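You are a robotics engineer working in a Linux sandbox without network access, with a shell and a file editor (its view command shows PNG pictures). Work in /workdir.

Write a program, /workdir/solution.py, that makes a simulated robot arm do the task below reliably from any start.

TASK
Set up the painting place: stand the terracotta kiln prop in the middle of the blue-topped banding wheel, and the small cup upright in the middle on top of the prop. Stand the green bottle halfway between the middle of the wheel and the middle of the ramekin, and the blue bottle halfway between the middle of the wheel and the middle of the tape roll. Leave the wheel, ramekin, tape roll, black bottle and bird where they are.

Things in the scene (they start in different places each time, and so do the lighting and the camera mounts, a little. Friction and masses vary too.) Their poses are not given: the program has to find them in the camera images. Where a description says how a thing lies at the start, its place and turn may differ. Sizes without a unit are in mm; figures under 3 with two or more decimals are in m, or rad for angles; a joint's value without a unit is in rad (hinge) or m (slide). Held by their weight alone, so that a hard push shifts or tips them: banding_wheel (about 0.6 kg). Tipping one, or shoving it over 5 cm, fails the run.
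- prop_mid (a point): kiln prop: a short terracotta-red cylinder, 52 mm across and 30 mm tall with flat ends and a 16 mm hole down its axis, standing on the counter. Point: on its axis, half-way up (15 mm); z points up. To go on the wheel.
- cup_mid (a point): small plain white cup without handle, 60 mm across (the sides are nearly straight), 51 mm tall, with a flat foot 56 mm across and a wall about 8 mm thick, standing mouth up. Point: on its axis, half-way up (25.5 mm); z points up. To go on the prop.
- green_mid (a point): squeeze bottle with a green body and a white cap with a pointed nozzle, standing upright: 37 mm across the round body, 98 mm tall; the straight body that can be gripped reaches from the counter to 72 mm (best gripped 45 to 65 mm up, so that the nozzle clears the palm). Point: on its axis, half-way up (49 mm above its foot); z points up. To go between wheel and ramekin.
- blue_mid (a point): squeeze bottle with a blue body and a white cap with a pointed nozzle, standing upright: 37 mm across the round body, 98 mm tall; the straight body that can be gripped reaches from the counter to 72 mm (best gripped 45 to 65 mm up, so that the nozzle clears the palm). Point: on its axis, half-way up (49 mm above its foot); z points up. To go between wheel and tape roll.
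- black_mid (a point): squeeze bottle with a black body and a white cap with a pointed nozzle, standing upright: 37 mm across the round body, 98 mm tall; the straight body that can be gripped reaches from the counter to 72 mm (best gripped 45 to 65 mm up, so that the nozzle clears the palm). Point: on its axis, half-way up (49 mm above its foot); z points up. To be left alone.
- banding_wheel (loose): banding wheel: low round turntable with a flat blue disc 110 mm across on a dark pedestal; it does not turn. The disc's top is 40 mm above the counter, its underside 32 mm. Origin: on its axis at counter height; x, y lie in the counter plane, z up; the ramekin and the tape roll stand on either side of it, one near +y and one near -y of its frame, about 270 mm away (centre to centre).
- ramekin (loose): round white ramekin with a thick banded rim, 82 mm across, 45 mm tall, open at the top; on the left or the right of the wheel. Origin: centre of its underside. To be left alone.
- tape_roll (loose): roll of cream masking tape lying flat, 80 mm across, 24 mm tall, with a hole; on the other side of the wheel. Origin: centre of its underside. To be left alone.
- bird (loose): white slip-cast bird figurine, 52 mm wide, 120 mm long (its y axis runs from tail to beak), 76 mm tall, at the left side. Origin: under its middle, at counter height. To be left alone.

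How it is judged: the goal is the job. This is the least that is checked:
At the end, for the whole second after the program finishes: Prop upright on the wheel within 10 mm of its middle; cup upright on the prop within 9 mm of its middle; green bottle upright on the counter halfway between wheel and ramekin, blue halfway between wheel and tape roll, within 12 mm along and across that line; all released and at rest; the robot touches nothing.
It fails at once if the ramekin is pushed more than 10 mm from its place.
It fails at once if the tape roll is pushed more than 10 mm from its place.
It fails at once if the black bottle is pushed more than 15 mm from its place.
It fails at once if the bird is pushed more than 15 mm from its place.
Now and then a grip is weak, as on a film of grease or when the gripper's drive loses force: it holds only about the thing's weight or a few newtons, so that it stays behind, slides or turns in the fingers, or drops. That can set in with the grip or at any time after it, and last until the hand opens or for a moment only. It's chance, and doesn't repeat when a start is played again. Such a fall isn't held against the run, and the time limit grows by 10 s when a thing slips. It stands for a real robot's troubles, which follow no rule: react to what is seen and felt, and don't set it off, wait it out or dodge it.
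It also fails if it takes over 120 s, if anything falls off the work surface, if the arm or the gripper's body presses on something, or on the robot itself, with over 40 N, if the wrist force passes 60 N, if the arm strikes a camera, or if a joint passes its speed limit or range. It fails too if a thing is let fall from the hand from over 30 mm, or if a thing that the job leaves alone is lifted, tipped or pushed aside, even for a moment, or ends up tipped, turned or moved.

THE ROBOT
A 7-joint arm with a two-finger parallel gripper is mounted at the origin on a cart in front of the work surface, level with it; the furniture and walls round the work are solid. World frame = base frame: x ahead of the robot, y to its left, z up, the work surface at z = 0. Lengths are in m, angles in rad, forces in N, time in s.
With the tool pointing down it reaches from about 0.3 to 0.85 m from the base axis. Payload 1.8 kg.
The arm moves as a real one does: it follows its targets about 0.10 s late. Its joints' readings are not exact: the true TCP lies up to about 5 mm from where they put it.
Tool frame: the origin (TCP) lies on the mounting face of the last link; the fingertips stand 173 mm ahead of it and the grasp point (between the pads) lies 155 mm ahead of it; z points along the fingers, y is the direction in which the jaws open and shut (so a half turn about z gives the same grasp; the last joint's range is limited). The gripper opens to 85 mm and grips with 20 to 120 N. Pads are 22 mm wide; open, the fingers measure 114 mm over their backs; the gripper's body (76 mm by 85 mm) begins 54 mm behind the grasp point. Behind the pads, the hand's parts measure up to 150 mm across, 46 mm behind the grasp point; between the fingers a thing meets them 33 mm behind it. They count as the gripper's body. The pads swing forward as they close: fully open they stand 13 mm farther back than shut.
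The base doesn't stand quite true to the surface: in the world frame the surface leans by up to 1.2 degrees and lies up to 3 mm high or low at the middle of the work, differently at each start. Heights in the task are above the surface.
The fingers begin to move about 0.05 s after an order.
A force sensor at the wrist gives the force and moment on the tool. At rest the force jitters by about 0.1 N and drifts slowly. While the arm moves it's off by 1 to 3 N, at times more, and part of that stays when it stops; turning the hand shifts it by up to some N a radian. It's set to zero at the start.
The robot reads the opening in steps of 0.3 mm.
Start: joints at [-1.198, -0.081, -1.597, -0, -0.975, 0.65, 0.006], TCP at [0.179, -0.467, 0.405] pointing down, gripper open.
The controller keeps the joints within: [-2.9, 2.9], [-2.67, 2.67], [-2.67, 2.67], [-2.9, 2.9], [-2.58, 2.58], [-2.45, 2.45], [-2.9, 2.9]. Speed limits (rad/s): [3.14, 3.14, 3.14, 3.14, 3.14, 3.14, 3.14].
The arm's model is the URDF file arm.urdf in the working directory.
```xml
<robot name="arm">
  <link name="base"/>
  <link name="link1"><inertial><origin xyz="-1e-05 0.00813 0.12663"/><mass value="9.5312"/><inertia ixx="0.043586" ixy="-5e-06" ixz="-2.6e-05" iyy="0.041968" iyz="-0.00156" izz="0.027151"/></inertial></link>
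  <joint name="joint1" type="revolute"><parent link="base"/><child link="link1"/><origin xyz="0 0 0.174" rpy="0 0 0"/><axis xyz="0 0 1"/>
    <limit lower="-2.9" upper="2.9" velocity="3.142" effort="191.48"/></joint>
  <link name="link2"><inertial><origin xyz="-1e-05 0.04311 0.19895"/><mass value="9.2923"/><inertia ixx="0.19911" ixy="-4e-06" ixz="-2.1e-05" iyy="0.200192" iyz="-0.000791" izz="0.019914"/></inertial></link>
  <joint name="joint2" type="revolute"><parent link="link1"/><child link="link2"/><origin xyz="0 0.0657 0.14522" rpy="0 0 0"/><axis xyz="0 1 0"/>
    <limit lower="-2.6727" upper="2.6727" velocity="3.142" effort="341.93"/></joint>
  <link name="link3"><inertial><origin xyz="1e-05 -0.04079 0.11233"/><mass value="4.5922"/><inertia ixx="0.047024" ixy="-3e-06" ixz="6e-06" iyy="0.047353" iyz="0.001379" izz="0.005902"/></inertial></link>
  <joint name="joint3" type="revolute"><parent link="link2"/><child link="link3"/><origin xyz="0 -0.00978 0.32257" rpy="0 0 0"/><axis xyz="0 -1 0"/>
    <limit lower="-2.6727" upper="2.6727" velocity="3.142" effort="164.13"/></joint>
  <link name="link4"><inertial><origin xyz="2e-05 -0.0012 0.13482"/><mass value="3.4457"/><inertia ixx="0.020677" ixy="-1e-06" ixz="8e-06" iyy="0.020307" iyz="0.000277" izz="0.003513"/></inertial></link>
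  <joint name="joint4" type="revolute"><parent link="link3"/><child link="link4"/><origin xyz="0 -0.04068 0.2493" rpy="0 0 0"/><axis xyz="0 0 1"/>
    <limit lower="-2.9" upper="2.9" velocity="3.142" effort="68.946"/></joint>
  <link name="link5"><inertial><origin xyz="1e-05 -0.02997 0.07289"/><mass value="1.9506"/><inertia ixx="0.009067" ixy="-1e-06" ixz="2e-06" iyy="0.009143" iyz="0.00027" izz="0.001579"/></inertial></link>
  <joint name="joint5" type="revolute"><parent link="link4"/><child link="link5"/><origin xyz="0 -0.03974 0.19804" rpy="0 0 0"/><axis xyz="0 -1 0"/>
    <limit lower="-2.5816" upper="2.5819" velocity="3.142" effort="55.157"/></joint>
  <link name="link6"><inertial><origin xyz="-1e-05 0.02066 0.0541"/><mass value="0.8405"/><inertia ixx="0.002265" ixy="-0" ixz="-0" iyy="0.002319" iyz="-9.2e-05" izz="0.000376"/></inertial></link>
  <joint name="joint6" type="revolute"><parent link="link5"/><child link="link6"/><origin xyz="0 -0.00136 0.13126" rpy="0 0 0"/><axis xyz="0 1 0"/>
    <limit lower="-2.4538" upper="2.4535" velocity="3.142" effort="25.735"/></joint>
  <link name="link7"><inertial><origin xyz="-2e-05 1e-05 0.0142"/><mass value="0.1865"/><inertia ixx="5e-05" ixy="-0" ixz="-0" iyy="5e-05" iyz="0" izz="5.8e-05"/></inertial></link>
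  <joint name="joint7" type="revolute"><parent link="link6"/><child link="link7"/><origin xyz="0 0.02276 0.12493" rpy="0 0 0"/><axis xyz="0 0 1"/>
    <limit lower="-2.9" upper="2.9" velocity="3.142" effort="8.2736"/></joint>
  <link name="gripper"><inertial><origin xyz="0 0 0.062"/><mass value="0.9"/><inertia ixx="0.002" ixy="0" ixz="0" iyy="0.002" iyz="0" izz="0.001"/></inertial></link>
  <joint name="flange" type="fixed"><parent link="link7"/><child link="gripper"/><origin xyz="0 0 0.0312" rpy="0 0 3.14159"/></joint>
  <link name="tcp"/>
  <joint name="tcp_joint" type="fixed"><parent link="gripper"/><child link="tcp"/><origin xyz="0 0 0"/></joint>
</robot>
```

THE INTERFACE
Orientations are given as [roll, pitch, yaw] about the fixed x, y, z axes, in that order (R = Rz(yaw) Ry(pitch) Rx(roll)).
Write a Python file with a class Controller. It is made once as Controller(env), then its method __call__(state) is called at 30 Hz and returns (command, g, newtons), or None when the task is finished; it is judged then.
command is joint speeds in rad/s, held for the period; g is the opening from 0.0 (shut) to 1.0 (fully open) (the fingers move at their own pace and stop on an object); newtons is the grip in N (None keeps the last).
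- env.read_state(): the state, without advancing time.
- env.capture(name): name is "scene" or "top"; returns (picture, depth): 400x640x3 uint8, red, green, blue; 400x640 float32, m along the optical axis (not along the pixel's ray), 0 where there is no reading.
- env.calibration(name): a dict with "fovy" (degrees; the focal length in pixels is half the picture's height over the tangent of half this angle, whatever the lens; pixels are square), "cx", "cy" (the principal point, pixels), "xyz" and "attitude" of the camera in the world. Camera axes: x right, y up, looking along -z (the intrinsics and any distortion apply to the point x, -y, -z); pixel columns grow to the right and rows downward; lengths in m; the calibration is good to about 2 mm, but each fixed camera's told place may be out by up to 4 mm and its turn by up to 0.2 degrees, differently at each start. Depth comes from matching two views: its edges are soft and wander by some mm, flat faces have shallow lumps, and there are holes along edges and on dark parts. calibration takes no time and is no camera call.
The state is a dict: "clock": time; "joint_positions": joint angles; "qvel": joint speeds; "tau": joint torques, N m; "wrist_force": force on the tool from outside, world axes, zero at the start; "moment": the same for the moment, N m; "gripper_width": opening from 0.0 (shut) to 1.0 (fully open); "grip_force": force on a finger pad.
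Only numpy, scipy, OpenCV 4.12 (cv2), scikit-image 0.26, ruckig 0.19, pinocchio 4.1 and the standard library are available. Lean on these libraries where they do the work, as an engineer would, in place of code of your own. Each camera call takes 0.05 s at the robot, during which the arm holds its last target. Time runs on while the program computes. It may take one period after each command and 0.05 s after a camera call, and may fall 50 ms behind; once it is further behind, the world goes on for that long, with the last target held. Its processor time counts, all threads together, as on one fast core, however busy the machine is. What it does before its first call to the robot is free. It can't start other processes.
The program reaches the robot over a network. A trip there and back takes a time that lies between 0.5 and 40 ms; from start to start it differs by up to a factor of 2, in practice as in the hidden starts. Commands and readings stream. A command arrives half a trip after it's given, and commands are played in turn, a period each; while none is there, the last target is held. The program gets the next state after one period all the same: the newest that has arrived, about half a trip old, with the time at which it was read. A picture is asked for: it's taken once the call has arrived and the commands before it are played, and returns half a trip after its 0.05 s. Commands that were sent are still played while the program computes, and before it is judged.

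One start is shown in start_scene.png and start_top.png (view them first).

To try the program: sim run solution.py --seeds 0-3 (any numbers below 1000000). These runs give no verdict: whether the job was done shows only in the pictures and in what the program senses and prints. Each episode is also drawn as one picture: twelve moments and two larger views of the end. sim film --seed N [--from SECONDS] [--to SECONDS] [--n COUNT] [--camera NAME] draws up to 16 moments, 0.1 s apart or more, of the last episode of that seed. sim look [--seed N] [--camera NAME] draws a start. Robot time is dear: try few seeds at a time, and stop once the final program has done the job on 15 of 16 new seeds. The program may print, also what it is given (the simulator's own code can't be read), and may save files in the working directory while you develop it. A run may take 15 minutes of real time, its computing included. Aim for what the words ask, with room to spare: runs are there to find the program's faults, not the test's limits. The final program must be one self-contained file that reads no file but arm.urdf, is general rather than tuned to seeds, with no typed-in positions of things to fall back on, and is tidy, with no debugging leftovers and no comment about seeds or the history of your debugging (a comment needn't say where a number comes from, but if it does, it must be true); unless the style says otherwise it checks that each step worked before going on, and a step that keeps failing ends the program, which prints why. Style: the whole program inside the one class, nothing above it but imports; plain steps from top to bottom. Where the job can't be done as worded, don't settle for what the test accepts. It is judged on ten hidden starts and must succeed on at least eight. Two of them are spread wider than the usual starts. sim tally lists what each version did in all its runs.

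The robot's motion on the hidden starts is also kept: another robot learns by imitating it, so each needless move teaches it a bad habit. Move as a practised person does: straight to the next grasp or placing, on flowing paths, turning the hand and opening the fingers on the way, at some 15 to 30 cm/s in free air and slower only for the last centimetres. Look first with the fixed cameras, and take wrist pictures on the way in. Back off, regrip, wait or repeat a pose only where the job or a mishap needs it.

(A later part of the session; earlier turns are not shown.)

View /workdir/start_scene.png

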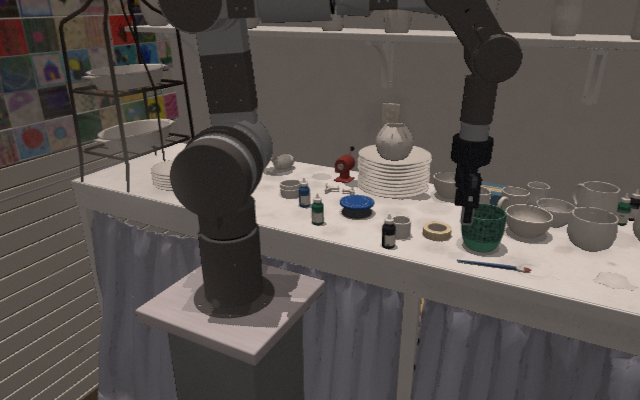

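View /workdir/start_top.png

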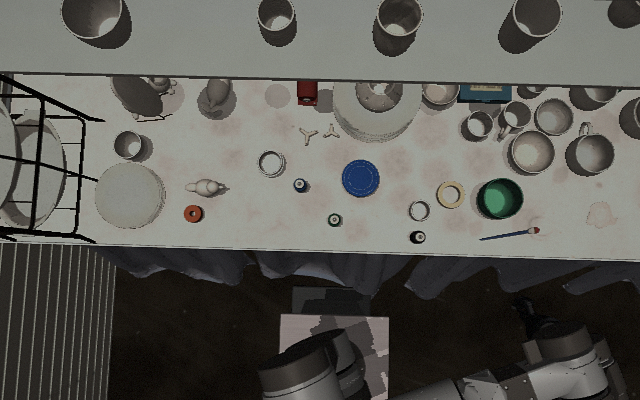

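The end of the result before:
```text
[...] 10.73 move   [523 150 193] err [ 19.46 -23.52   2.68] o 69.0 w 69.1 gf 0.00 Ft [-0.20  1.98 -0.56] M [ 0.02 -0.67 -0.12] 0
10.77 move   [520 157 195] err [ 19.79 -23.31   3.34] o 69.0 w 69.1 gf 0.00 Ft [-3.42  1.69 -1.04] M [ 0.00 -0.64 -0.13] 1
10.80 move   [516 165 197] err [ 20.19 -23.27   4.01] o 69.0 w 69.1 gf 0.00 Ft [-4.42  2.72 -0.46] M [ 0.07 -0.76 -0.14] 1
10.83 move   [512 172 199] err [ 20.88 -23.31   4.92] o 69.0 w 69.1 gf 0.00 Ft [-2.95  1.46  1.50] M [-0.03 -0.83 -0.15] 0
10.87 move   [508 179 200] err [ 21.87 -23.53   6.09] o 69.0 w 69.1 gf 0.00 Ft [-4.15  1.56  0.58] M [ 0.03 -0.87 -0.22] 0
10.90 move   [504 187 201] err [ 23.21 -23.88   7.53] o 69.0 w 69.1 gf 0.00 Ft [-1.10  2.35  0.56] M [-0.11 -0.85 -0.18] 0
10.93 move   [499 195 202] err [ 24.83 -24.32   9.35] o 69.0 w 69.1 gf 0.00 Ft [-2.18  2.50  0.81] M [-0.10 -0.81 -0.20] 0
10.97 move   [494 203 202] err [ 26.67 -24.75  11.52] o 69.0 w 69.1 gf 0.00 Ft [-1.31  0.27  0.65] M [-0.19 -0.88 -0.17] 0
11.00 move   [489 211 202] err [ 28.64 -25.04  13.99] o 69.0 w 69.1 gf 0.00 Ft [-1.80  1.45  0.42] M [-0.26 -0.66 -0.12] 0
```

```bash
cd /workdir; cat > sh2.py <<'E'
import sys,pickle,numpy as np,pinocchio as pin
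np.set_printoptions(linewidth=220,suppress=True,precision=1,floatmode='fixed')
m=pin.buildModelFromUrdf('arm.urdf');da=m.createData()
for s in sys.argv[1:]:
  d=pickle.load(open(f'logs/r{s}.pkl','rb'));L=d['log']
  for i in range(3,len(L),14):
    l=L[i];q=l['joint_positions']
    print('%.2f %-6s'%(l['clock'],l['tag']),(q-L[i-4]['q'] if i>3 else q-l['q'])*1000,'v',l['qvel']*10,'tau-g',l['tau']-pin.computeGeneralizedGravity(m,da,q))
E
python sh2.py 0 1
```

```text
0.40        [-5.4  4.5  3.5 -0.0  1.7  1.5 -5.5] v [-0.0  0.1 -0.1  0.0 -0.1  0.0  0.0] tau-g [ 4.5 -8.2 -0.1 -0.1 -0.2 -0.1  0.2]
0.87        [ 5.9 -8.3  8.4 -2.7  1.8 -0.4  7.6] v [ 5.9 -3.2 -3.3  0.0 -1.1 -1.4  5.8] tau-g [ 12.3 -13.7 -11.4   2.2  -2.5  -1.0   0.4]
1.33        [ 7.1 -7.1  9.4 -3.7  1.0 -0.8  7.0] v [ 6.4 -0.3 -2.4  0.1  0.0 -1.8  6.4] tau-g [ 10.5  -7.1 -11.4   2.7   1.6  -1.0   0.4]
1.80        [ 3.1 -9.1  9.5 -3.1  0.8 -2.5  0.1] v [ 2.4  3.5 -2.9  0.0  3.0 -3.2  2.3] tau-g [  2.6  21.4 -11.2   2.3   2.7  -0.9   0.4]
2.27 settle [ 0.1 -7.4 13.1 -2.2  1.0  0.5 -0.1] v [ 0.0 -0.0  0.0  0.0  0.1 -0.1  0.0] tau-g [ 5.2 14.8 -8.2  2.7  2.3 -0.8  0.3]
2.73 close  [ 0.2 -5.6 12.1 -1.4  2.1  0.4 -0.1] v [ 0.0  0.0 -0.0  0.0  0.0 -0.0 -0.0] tau-g [ 4.3 15.4 -9.4  2.7  2.4 -1.1  0.4]
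3.20 move   [ 0.1 -5.6 12.4 -1.4  2.4 -0.2 -0.0] v [ 0.0  0.0  0.0  0.0 -0.0  0.0  0.0] tau-g [  3.6  14.5 -10.2   2.9   2.1  -0.8   0.4]
3.67 move   [ 1.2 -5.5 17.1 -1.1  3.4  2.7 -2.8] v [ 1.5  4.3  8.0  0.0  0.2  3.6 -1.9] tau-g [14.0 47.6 12.0  2.2  3.0  1.1 -0.4]
4.13 move   [ 2.1 -4.1  9.7 -1.4  1.6 -2.9  9.5] v [ 4.5  3.3  0.7  0.1  1.8 -0.1  2.7] tau-g [ 6.0 11.2 -0.2  2.8  1.8 -1.0  0.4]
4.60 down   [-1.2 -5.7 13.2 -0.9  1.8  0.1 -0.0] v [-0.1  0.2  0.0 -0.0  0.3 -0.4  0.0] tau-g [  5.3  16.0 -10.0   0.8   2.3  -0.8   0.4]
5.07 open   [-0.5 -5.0 11.3 -0.8  2.3 -0.2  0.0] v [ 0.0  0.0  0.0 -0.0  0.2 -0.2 -0.0] tau-g [ 7.6 13.2 -7.3  0.1  2.0 -0.8  0.4]
5.53 move   [-0.0 -1.3  7.0 -0.7  5.1 -1.9 -0.0] v [-0.0 -1.1 -0.0  0.0 -1.3  1.4 -0.0] tau-g [  6.3 -35.3  15.6  -0.9  -3.6   1.5   0.3]
6.00 move   [  4.8 -13.9  16.8  -0.6   4.3  -2.5   1.4] v [-0.3 -5.0 -3.4  0.0 -1.8 -0.4 -0.3] tau-g [ -8.7  -6.2 -27.4  -1.8  -3.5  -1.2  -0.4]
6.47 move   [  5.6 -11.9  16.5  -0.7  -0.1   2.1   1.8] v [-0.0  3.1 -2.3  0.0  2.4 -2.6 -0.1] tau-g [-8.7 19.0 -5.8 -1.3  2.8 -0.9 -0.4]
6.93 close  [ 0.4 -6.9 14.2 -1.2  1.8  0.5  0.2] v [-0.0  0.0 -0.1  0.0 -0.0  0.0 -0.0] tau-g [-8.2 16.0 -9.8 -1.6  2.3 -0.9 -0.4]
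7.40 close  [-0.1 -5.5 12.2 -1.3  1.6  0.3  0.0] v [-0.0  0.0  0.0 -0.1 -0.2 -0.2 -0.0] tau-g [-8.3 15.8 -9.5 -1.8  2.8 -0.9 -0.4]
7.87 move   [-0.1 -3.2 11.7 -1.2  4.7 -2.6 -0.1] v [-0.0 -0.2 -0.1  0.0  0.1 -0.0 -0.0] tau-g [ -8.7 -26.8  -3.1  -1.9  -2.6   1.4  -0.3]
8.33 move   [-0.6 -5.7  8.9 -1.3  4.3  2.4  3.8] v [ 5.4  1.4  4.1 -0.0 -0.1  2.4  5.2] tau-g [ 7.7 44.8 19.8 -1.8 -0.2  1.0  0.4]
8.80 down   [-4.3 -6.0  4.5 -1.7  0.4 -3.3 -1.6] v [ 0.0  2.2 -0.1  0.0  0.9  0.2  0.1] tau-g [ 5.8 -8.2  1.9 -1.6  0.9 -0.6  0.4]
9.27 down   [-0.5 -6.2 12.6 -1.7  1.7  0.2 -0.3] v [ 0.0  0.4 -0.2  0.0  0.2 -0.3  0.0] tau-g [ 7.2 15.2 -9.0 -1.0  2.5 -0.9  0.3]
9.73 move   [ 0.0 -5.3 11.6 -1.7  2.3 -0.3 -0.0] v [ 0.0 -0.0  0.1 -0.0  0.0 -0.0 -0.0] tau-g [ 7.2 14.5 -8.2 -0.4  1.9 -0.6  0.4]
10.20 move   [ 2.7 -7.6 13.4 -2.0  2.4  1.3  0.8] v [ 3.3 -2.4  2.6  0.0 -1.6  2.3  0.9] tau-g [ 19.3 -13.5   6.3  -0.1  -3.1   1.2   0.3]
10.67 move   [  6.3  -9.8  12.9  -0.9   2.2   0.1 -14.7] v [  4.4  -1.8   0.1   0.0  -1.1   0.8 -13.7] tau-g [  8.3 -14.0   8.1  -0.5  -2.7   1.0  -0.5]
11.13 move   [  7.2 -10.3  19.1  -0.2   3.1   2.4  -1.9] v [ 5.5 -1.5 -1.9  0.0 -0.5 -0.7 -8.9] tau-g [ 11.1 -13.6 -15.1  -1.3  -2.5  -1.3  -0.4]
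11.60 move   [  3.8 -13.2  18.4   0.7   0.0   0.5  -0.1] v [ 1.3  2.3 -3.8  0.0  2.2 -3.5  1.2] tau-g [ 3.9 26.0 -9.8 -1.9  2.5 -0.9  0.4]
12.07 settle [ 1.0 -7.2 15.1 -1.0  1.4  0.8  0.0] v [ 0.0 -0.0  0.0 -0.0  0.1 -0.1 -0.0] tau-g [  2.4  14.3 -10.1  -2.7   2.2  -0.8   0.4]
12.53 close  [ 1.0 -5.5 12.2 -1.1  1.8  0.0 -0.0] v [ 0.0  0.0 -0.0  0.0 -0.0  0.0 -0.0] tau-g [-2.5 15.3 -9.8 -3.0  2.7 -0.9  0.3]
13.00 move   [ 0.9 -5.6 12.4 -1.6  2.7 -0.2 -0.0] v [ 0.0  0.0  0.0 -0.0  0.0  0.0 -0.0] tau-g [ -7.4  14.7 -10.7  -2.7   2.1  -0.8   0.3]
13.47 move   [-5.1 -7.3 12.1 -1.7  4.7  0.4 -6.7] v [-5.2  1.0  2.7 -0.0  0.1  1.6 -5.1] tau-g [-15.3  31.4  11.7  -2.4  -1.5   0.8  -0.5]
13.93 move   [-5.8 -4.6 13.2 -2.9 -0.1 -0.1 -3.8] v [-4.6  4.2  4.2 -0.0  1.4  1.4 -4.5] tau-g [-9.6 22.0 11.3 -1.5  2.6  1.0 -0.4]
14.40 down   [-2.6 -5.8 15.5 -3.4  0.3  1.2  0.4] v [-0.2  0.2  0.1 -0.1  0.6 -0.7 -0.0] tau-g [  3.2  12.5 -10.0   0.8   2.1  -0.7  -0.3]
14.87 open   [-0.7 -5.7 12.8 -2.2  2.3 -0.3  0.0] v [ 0.0  0.2 -0.4  0.2 -0.1  0.1 -0.0] tau-g [ 7.0 13.4 -9.4  2.6  2.0 -0.7 -0.4]
15.33 move   [ 0.0 -3.3 10.3 -1.4  4.0 -1.3 -0.1] v [-0.0 -0.0 -0.0  0.0 -0.0 -0.0 -0.0] tau-g [  6.7 -25.1   2.1   2.7  -2.1   1.0  -0.3]
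15.80 move   [  3.9 -14.6  11.2  -1.2   2.0  -0.7   9.1] v [-0.7 -8.1 -7.3 -0.0 -3.0 -2.2  5.1] tau-g [  0.2 -16.9 -18.6   1.8  -2.7  -1.1   0.4]
16.27 move   [ -0.2 -12.2  15.0  -0.7   1.7   0.7  -3.4] v [ 0.1  3.4 -1.7 -0.1  2.8 -2.8  0.4] tau-g [ 3.5 22.6 -8.3  1.9  2.2 -0.7  0.3]
16.73 close  [-0.7 -5.9 13.6 -1.2  2.0  0.3 -0.3] v [ 0.0 -0.0 -0.1 -0.0  0.0 -0.0  0.0] tau-g [ 8.0 10.8 -9.4  1.7  2.2 -0.9  0.4]
17.20 close  [-0.0 -6.3 12.8 -1.3  1.6  1.0 -0.1] v [-0.0 -0.1  0.1 -0.1 -0.2 -0.5 -0.2] tau-g [  7.4  16.1 -10.0   1.4   2.2  -1.0   0.4]
17.67 move   [ 0.7 -1.4  3.8 -0.8  1.3  2.7  0.2] v [ 0.0 -2.3  0.9  0.0 -2.2  2.4 -0.0] tau-g [ -9.9 -31.6  22.8   1.0  -1.9   0.8  -0.2]
18.13 move   [-0.1 -8.4 16.0 -0.6 -1.5  2.1 -3.8] v [-4.5  3.9  5.4  0.0  0.7  2.8 -4.4] tau-g [-10.6  26.1  12.3   0.3   3.5   0.8  -0.4]
18.60 down   [ 2.4 -6.7 15.0 -0.6 -0.8  1.9  0.7] v [-0.1  0.4 -0.3 -0.1  0.7 -0.9 -0.1] tau-g [-6.9  9.1 -7.7 -0.0  2.4 -0.8 -0.4]
19.07 open   [ 0.5 -6.8 14.1 -0.7  2.5 -0.1  0.1] v [-0.0  0.5 -0.3  0.1  0.0 -0.3  0.0] tau-g [ -8.6  17.1 -11.4  -1.0   1.7  -0.4  -0.4]
19.53 move   [-0.1 -4.7 11.1 -0.8  3.0 -0.9 -0.2] v [-0.0  0.0 -0.0  0.0 -0.0  0.0 -0.0] tau-g [-8.5 -7.2 -0.9 -2.1 -0.3  0.5 -0.3]
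20.00 move   [ -2.0 -12.5  11.6  -0.2   0.1  -0.7  -2.9] v [-1.8 -5.9 -0.5 -0.0 -3.4  1.5 -1.7] tau-g [-10.7 -33.6 -17.2  -3.3  -3.1   0.8  -0.4]
20.47 move   [ -0.2 -20.0  12.7  -1.3  -0.3   1.3   1.1] v [ 0.1 -8.8 -7.4  0.1 -3.8 -2.4  0.0] tau-g [  4.2 -21.1 -13.8  -2.4  -3.0  -1.0  -0.1]
20.93 move   [ -4.8 -13.5  18.4  -1.2   3.7   3.1  -2.5] v [ 0.8 -0.2 -0.6 -0.0 -0.4 -0.4  0.7] tau-g [ 4.3  0.4 -8.7 -2.4 -2.2 -0.9  0.4]
0.38        [-6.2  0.3  0.5 -0.1  0.1  0.2 -6.2] v [-0.0  0.1 -0.2  0.0 -0.1  0.0 -0.0] tau-g [ 6.0 -3.5  2.2  0.0  0.1 -0.0  0.2]
0.84        [ 5.7 -7.1  9.1  0.7 -0.4  1.8  7.5] v [ 6.1  0.5  0.3 -0.0  0.8 -0.5  6.0] tau-g [12.4 26.1  7.6 -2.4  2.7 -1.0  0.4]
1.31        [ 5.3 -5.0  7.8  2.0  1.2  0.8  4.7] v [ 4.9  3.4  0.6 -0.2  1.9 -0.9  4.9] tau-g [ 8.9 23.9  8.4 -2.7  2.7 -1.0  0.4]
1.77        [ 1.8 -2.9 13.5  2.0  1.0 -0.6 -0.7] v [ 0.6  3.4 -1.8  0.0  2.0 -2.4  0.7] tau-g [ 5.0  7.6 -8.3 -2.4  2.4 -0.9  0.4]
2.24 close  [ 0.6 -6.6 13.6 -0.9  1.7  0.4 -0.0] v [-0.0  0.0 -0.1 -0.0 -0.0  0.1  0.0] tau-g [  4.5  13.6 -10.5  -2.7   2.4  -0.9   0.4]
2.71 close  [ 0.5 -5.6 12.0 -1.4  1.8  0.1  0.0] v [-0.0  0.0  0.0 -0.0  0.0 -0.0  0.0] tau-g [ 2.5 16.1 -9.4 -2.7  2.7 -0.9  0.4]
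3.17 move   [ 0.5 -3.9 11.1 -1.5  4.2 -1.4  0.1] v [-0.0 -0.0 -0.0 -0.0  0.0  0.0  0.0] tau-g [  1.2 -21.4   0.9  -2.5  -1.8   0.9   0.3]
3.64 move   [  4.8  -9.0  11.5  -3.9   4.1  -0.5 -10.2] v [ 5.2  0.9  2.1 -0.0  0.1  0.6 -7.0] tau-g [10.3 25.9 11.1  0.7 -1.0  1.0 -0.5]
4.11 move   [ 4.5 -6.8 12.2 -5.9 -0.4 -1.3  9.1] v [4.1 3.2 3.0 0.1 1.2 0.9 1.2] tau-g [ 5.8 19.0  9.2  2.6  2.6  0.9  0.5]
4.58 down   [ 1.1 -6.4 16.0 -2.2  1.7  0.7  0.1] v [-0.2  0.2 -0.2 -0.0  0.2 -0.3 -0.0] tau-g [ -2.4  18.0 -10.2   2.4   2.4  -0.9   0.4]
5.04 open   [ 0.8 -5.1 11.6 -1.6  2.2 -0.1  0.1] v [ 0.1 -0.1  0.1  0.0 -0.0  0.1  0.0] tau-g [-6.2 14.7 -8.4  3.1  2.1 -0.8  0.3]
5.51 move   [ 0.2 -1.0  4.9 -0.7  3.8 -0.5  0.1] v [-0.0 -1.4  0.3  0.0 -1.6  1.8  0.0] tau-g [ -7.0 -38.1  18.0   2.5  -2.7   1.1   0.3]
5.97 move   [ -3.0 -15.0  15.4  -2.1   1.5  -1.7   4.6] v [ 2.8 -6.7 -4.3  0.0 -3.1  0.0  2.8] tau-g [ 13.4 -15.5 -15.5   3.4  -2.8  -0.0   0.4]
6.44 move   [  0.3 -13.9  15.4  -1.4   3.2   2.3   6.8] v [ 5.5 -3.1 -3.4  0.1 -1.0 -1.3  5.5] tau-g [ 11.7  -6.7 -10.4   2.8  -2.2  -1.0   0.4]
6.91 move   [ -0.7 -14.6  19.0  -1.0   1.1   1.4   3.3] v [ 4.7  3.0 -0.6  0.2  2.1 -1.5  4.5] tau-g [  3.4  33.3 -12.2   2.5   2.8  -1.0   0.4]
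7.38 move   [-2.7 -5.7 11.0 -0.9  0.6  1.4 -0.0] v [ 0.1  0.9 -0.4 -0.0  0.8 -0.7  0.0] tau-g [ 7.9  3.0 -4.5  1.7  2.5 -0.9  0.4]
7.84 close  [ 0.2 -6.5 12.9 -1.1  1.8  0.3  0.0] v [ 0.0  0.1 -0.1  0.0 -0.0 -0.0  0.0] tau-g [ 7.5 16.7 -9.5  1.4  2.4 -1.0  0.4]
8.31 close  [ 0.2 -5.7 12.3 -1.2  2.2 -0.3  0.0] v [ 0.1  0.1 -0.0 -0.1  0.1  0.0  0.0] tau-g [ 7.5 16.7 -9.6  1.3  2.4 -0.9  0.4]
8.78 move   [ 2.7 -0.1  9.9 -0.1  3.6  4.2 -3.3] v [-2.0  0.5  4.6 -0.1  0.3  1.9 -2.0] tau-g [-19.9  43.9  21.6   0.5  -0.3   0.6  -0.4]
9.24 down   [ 3.5 -5.2  8.4  1.1  0.7 -1.6  2.9] v [-0.3  2.3 -0.5  0.1  0.9 -0.5 -0.4] tau-g [-2.7 -2.1 -0.6 -1.8  1.5 -0.9 -0.4]
9.71 down   [ 1.0 -6.2 12.7 -0.7  1.7  0.1  0.2] v [-0.1  0.4 -0.2 -0.0  0.2 -0.3 -0.0] tau-g [-8.0 15.9 -8.8 -2.7  2.7 -1.0 -0.4]
10.18 move   [ 0.1 -5.3 11.5 -1.1  2.2 -0.3  0.0] v [ 0.0 -0.0  0.1 -0.0  0.0 -0.0  0.0] tau-g [-8.3 14.8 -7.6 -2.7  2.0 -0.7 -0.4]
10.64 move   [ -1.9 -10.5  14.0  -2.8   4.4  -1.2   4.6] v [ 3.6 -5.8 -4.2  0.1 -2.4 -0.6  3.5] tau-g [ 14.7 -15.2 -24.1  -1.4  -3.9  -1.0   0.4]
11.11 move   [-0.3 -9.1 13.0 -6.1  5.4 -0.2  2.2] v [ 4.5 -1.5 -4.5  0.0  0.0 -2.9  4.2] tau-g [  4.2   7.4 -11.2   2.5  -0.0  -1.1   0.4]
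11.57 settle [-2.2 -6.4 14.2 -2.8  1.5  0.5 -0.4] v [ 0.1 -0.1  0.1  0.0  0.1 -0.1  0.0] tau-g [ 7.5 14.1 -8.8  2.7  2.3 -0.8  0.4]
12.04 close  [ 0.1 -5.6 12.1 -1.4  1.8  0.3 -0.0] v [ 0.0  0.0 -0.0  0.0 -0.0 -0.1  0.0] tau-g [ 7.4 15.7 -9.2  2.7  2.5 -1.0  0.4]
12.51 move   [ 0.1 -5.7 12.4 -1.4  3.0 -1.4 -0.0] v [ 0.0  0.0  0.0 -0.0 -0.0  0.0 -0.0] tau-g [  7.7  14.6 -10.3   3.2   2.0  -0.6   0.3]
12.97 move   [ 0.1 -7.1 13.6  1.2  3.9 -0.7 -7.5] v [-6.0 -2.6 -0.0 -0.1 -1.5  1.0 -5.8] tau-g [-16.9   1.5  -3.8  -0.0  -2.3   1.0  -0.5]
13.44 move   [ 0.3 -6.6 10.0  4.2 -0.9  1.1 -3.5] v [-5.2  4.1  4.6 -0.1  1.4  1.8 -5.2] tau-g [-9.5 27.3 15.1 -2.8  3.1  0.9 -0.4]
13.91 down   [ 3.1 -3.1  8.9  3.6  0.2 -2.9  2.3] v [-1.1  5.0  4.1 -0.0  1.8  1.0 -1.0] tau-g [-2.5  3.3  2.8 -2.2  2.0  1.0 -0.3]
14.38 down   [ 1.5 -7.3 13.8 -0.2  0.9  0.8  0.3] v [-0.1  0.4 -0.2 -0.1  0.2 -0.4 -0.0] tau-g [-7.8 16.4 -9.0 -2.7  2.8 -1.0 -0.4]
14.84 open   [ 0.2 -5.4 12.0 -1.1  2.3 -0.4  0.0] v [ 0.0  0.0 -0.1  0.0 -0.0  0.0  0.0] tau-g [-8.0 14.9 -8.1 -2.7  2.1 -0.7 -0.4]
15.31 move   [-3.5 -4.8  4.8 -1.6  0.5  0.8  1.4] v [ 0.8 -3.8  0.8 -0.1 -2.0  1.4  1.1] tau-g [ 16.8 -40.7  10.2  -2.6  -2.8   0.9   0.4]
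15.78 move   [ -2.6 -15.8  11.2  -2.5   3.1  -0.8  -3.2] v [-0.7 -6.6 -8.4  0.2 -1.8 -3.7 -1.4] tau-g [-15.7   0.7 -13.7  -1.4  -2.0  -1.2  -0.4]
16.24 move   [ 0.9 -8.1 14.1 -1.4  0.9  1.5  0.5] v [ 0.0  2.0 -1.0  0.0  1.1 -0.9 -0.0] tau-g [-7.2  0.0 -4.8 -2.3  2.4 -0.9 -0.4]
16.71 close  [ 0.4 -6.5 12.8 -1.5  1.8  0.4  0.1] v [-0.0 -0.0 -0.0  0.0  0.0 -0.0  0.0] tau-g [-8.0 17.3 -9.1 -1.8  2.4 -1.0 -0.4]
17.18 close  [ 0.0 -5.9 12.7 -1.6  2.6 -0.8 -0.0] v [ 0.1 -0.1 -0.0 -0.0 -0.0 -0.0  0.0] tau-g [ -8.0  17.3 -10.4  -1.1   2.0  -0.8  -0.4]
17.64 move   [ 0.3 -2.1 10.9 -1.4  1.0  6.1  0.1] v [ 0.1 -1.0  5.1 -0.0 -1.2  3.2  0.0] tau-g [-8.2 10.4 24.0 -0.6 -1.1  0.9 -0.4]
18.11 down   [ 0.2 -3.0 15.9 -1.6  0.4 -0.0 -0.0] v [-0.1  6.8  7.4 -0.0  2.3  2.7 -0.0] tau-g [-7.8 13.4  4.6 -0.7  2.2  1.0 -0.4]
18.57 down   [ 0.1 -8.0 14.6 -1.4  0.7  0.9 -0.0] v [-0.0  0.2 -0.3  0.0  0.1 -0.3 -0.0] tau-g [-7.0 18.4 -9.9 -0.5  2.6 -1.0 -0.3]
19.04 open   [ 0.1 -5.2 11.5 -1.5  2.2 -0.4 -0.0] v [ 0.0 -0.0  0.1 -0.0 -0.0  0.0 -0.0] tau-g [-6.5 14.9 -8.6 -0.1  2.2 -0.7 -0.4]
19.51 move   [-0.1 -0.4  5.2 -1.2  3.7  0.5  0.0] v [-0.0 -1.1  0.9  0.0 -1.5  2.0 -0.0] tau-g [ -6.2 -34.5  20.5   0.3  -2.5   1.1  -0.4]
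19.98 move   [ -0.9 -10.8  14.3  -0.8   1.2   1.5  -3.1] v [-2.0 -3.4  1.6 -0.0 -2.3  2.7 -2.0] tau-g [-11.2 -22.0   7.1  -0.4  -3.1   1.0  -0.4]
20.44 move   [ -1.3 -17.2  16.8   1.0  -0.4   1.3  -1.0] v [-1.8 -7.5 -4.6  0.0 -3.7 -0.1 -1.7] tau-g [ -5.0 -27.0 -15.7  -2.5  -3.2  -1.2  -0.4]
20.91 move   [ -0.2 -19.9  18.8  -0.2   0.1   4.4   4.6] v [ 4.5 -6.2 -4.0  0.0 -3.0 -1.0  4.4] tau-g [11.6  2.7 -7.7 -0.6 -1.9 -1.1  0.4]
21.38 move   [-3.1 -9.7 11.4 -2.0 -0.9 -3.7 -1.4] v [-0.0 -0.5 -5.9  0.0  1.3 -4.2  0.0] tau-g [  6.0 -11.5 -16.4   1.0   2.7  -1.2   0.3]
21.84 move   [ -2.2 -10.6  14.6  -1.9  -0.2   1.3  -0.5] v [ 0.1  0.3 -0.1 -0.0  0.1 -0.3  0.0] tau-g [ 7.7 14.6 -7.7  1.5  2.5 -0.9  0.3]
```

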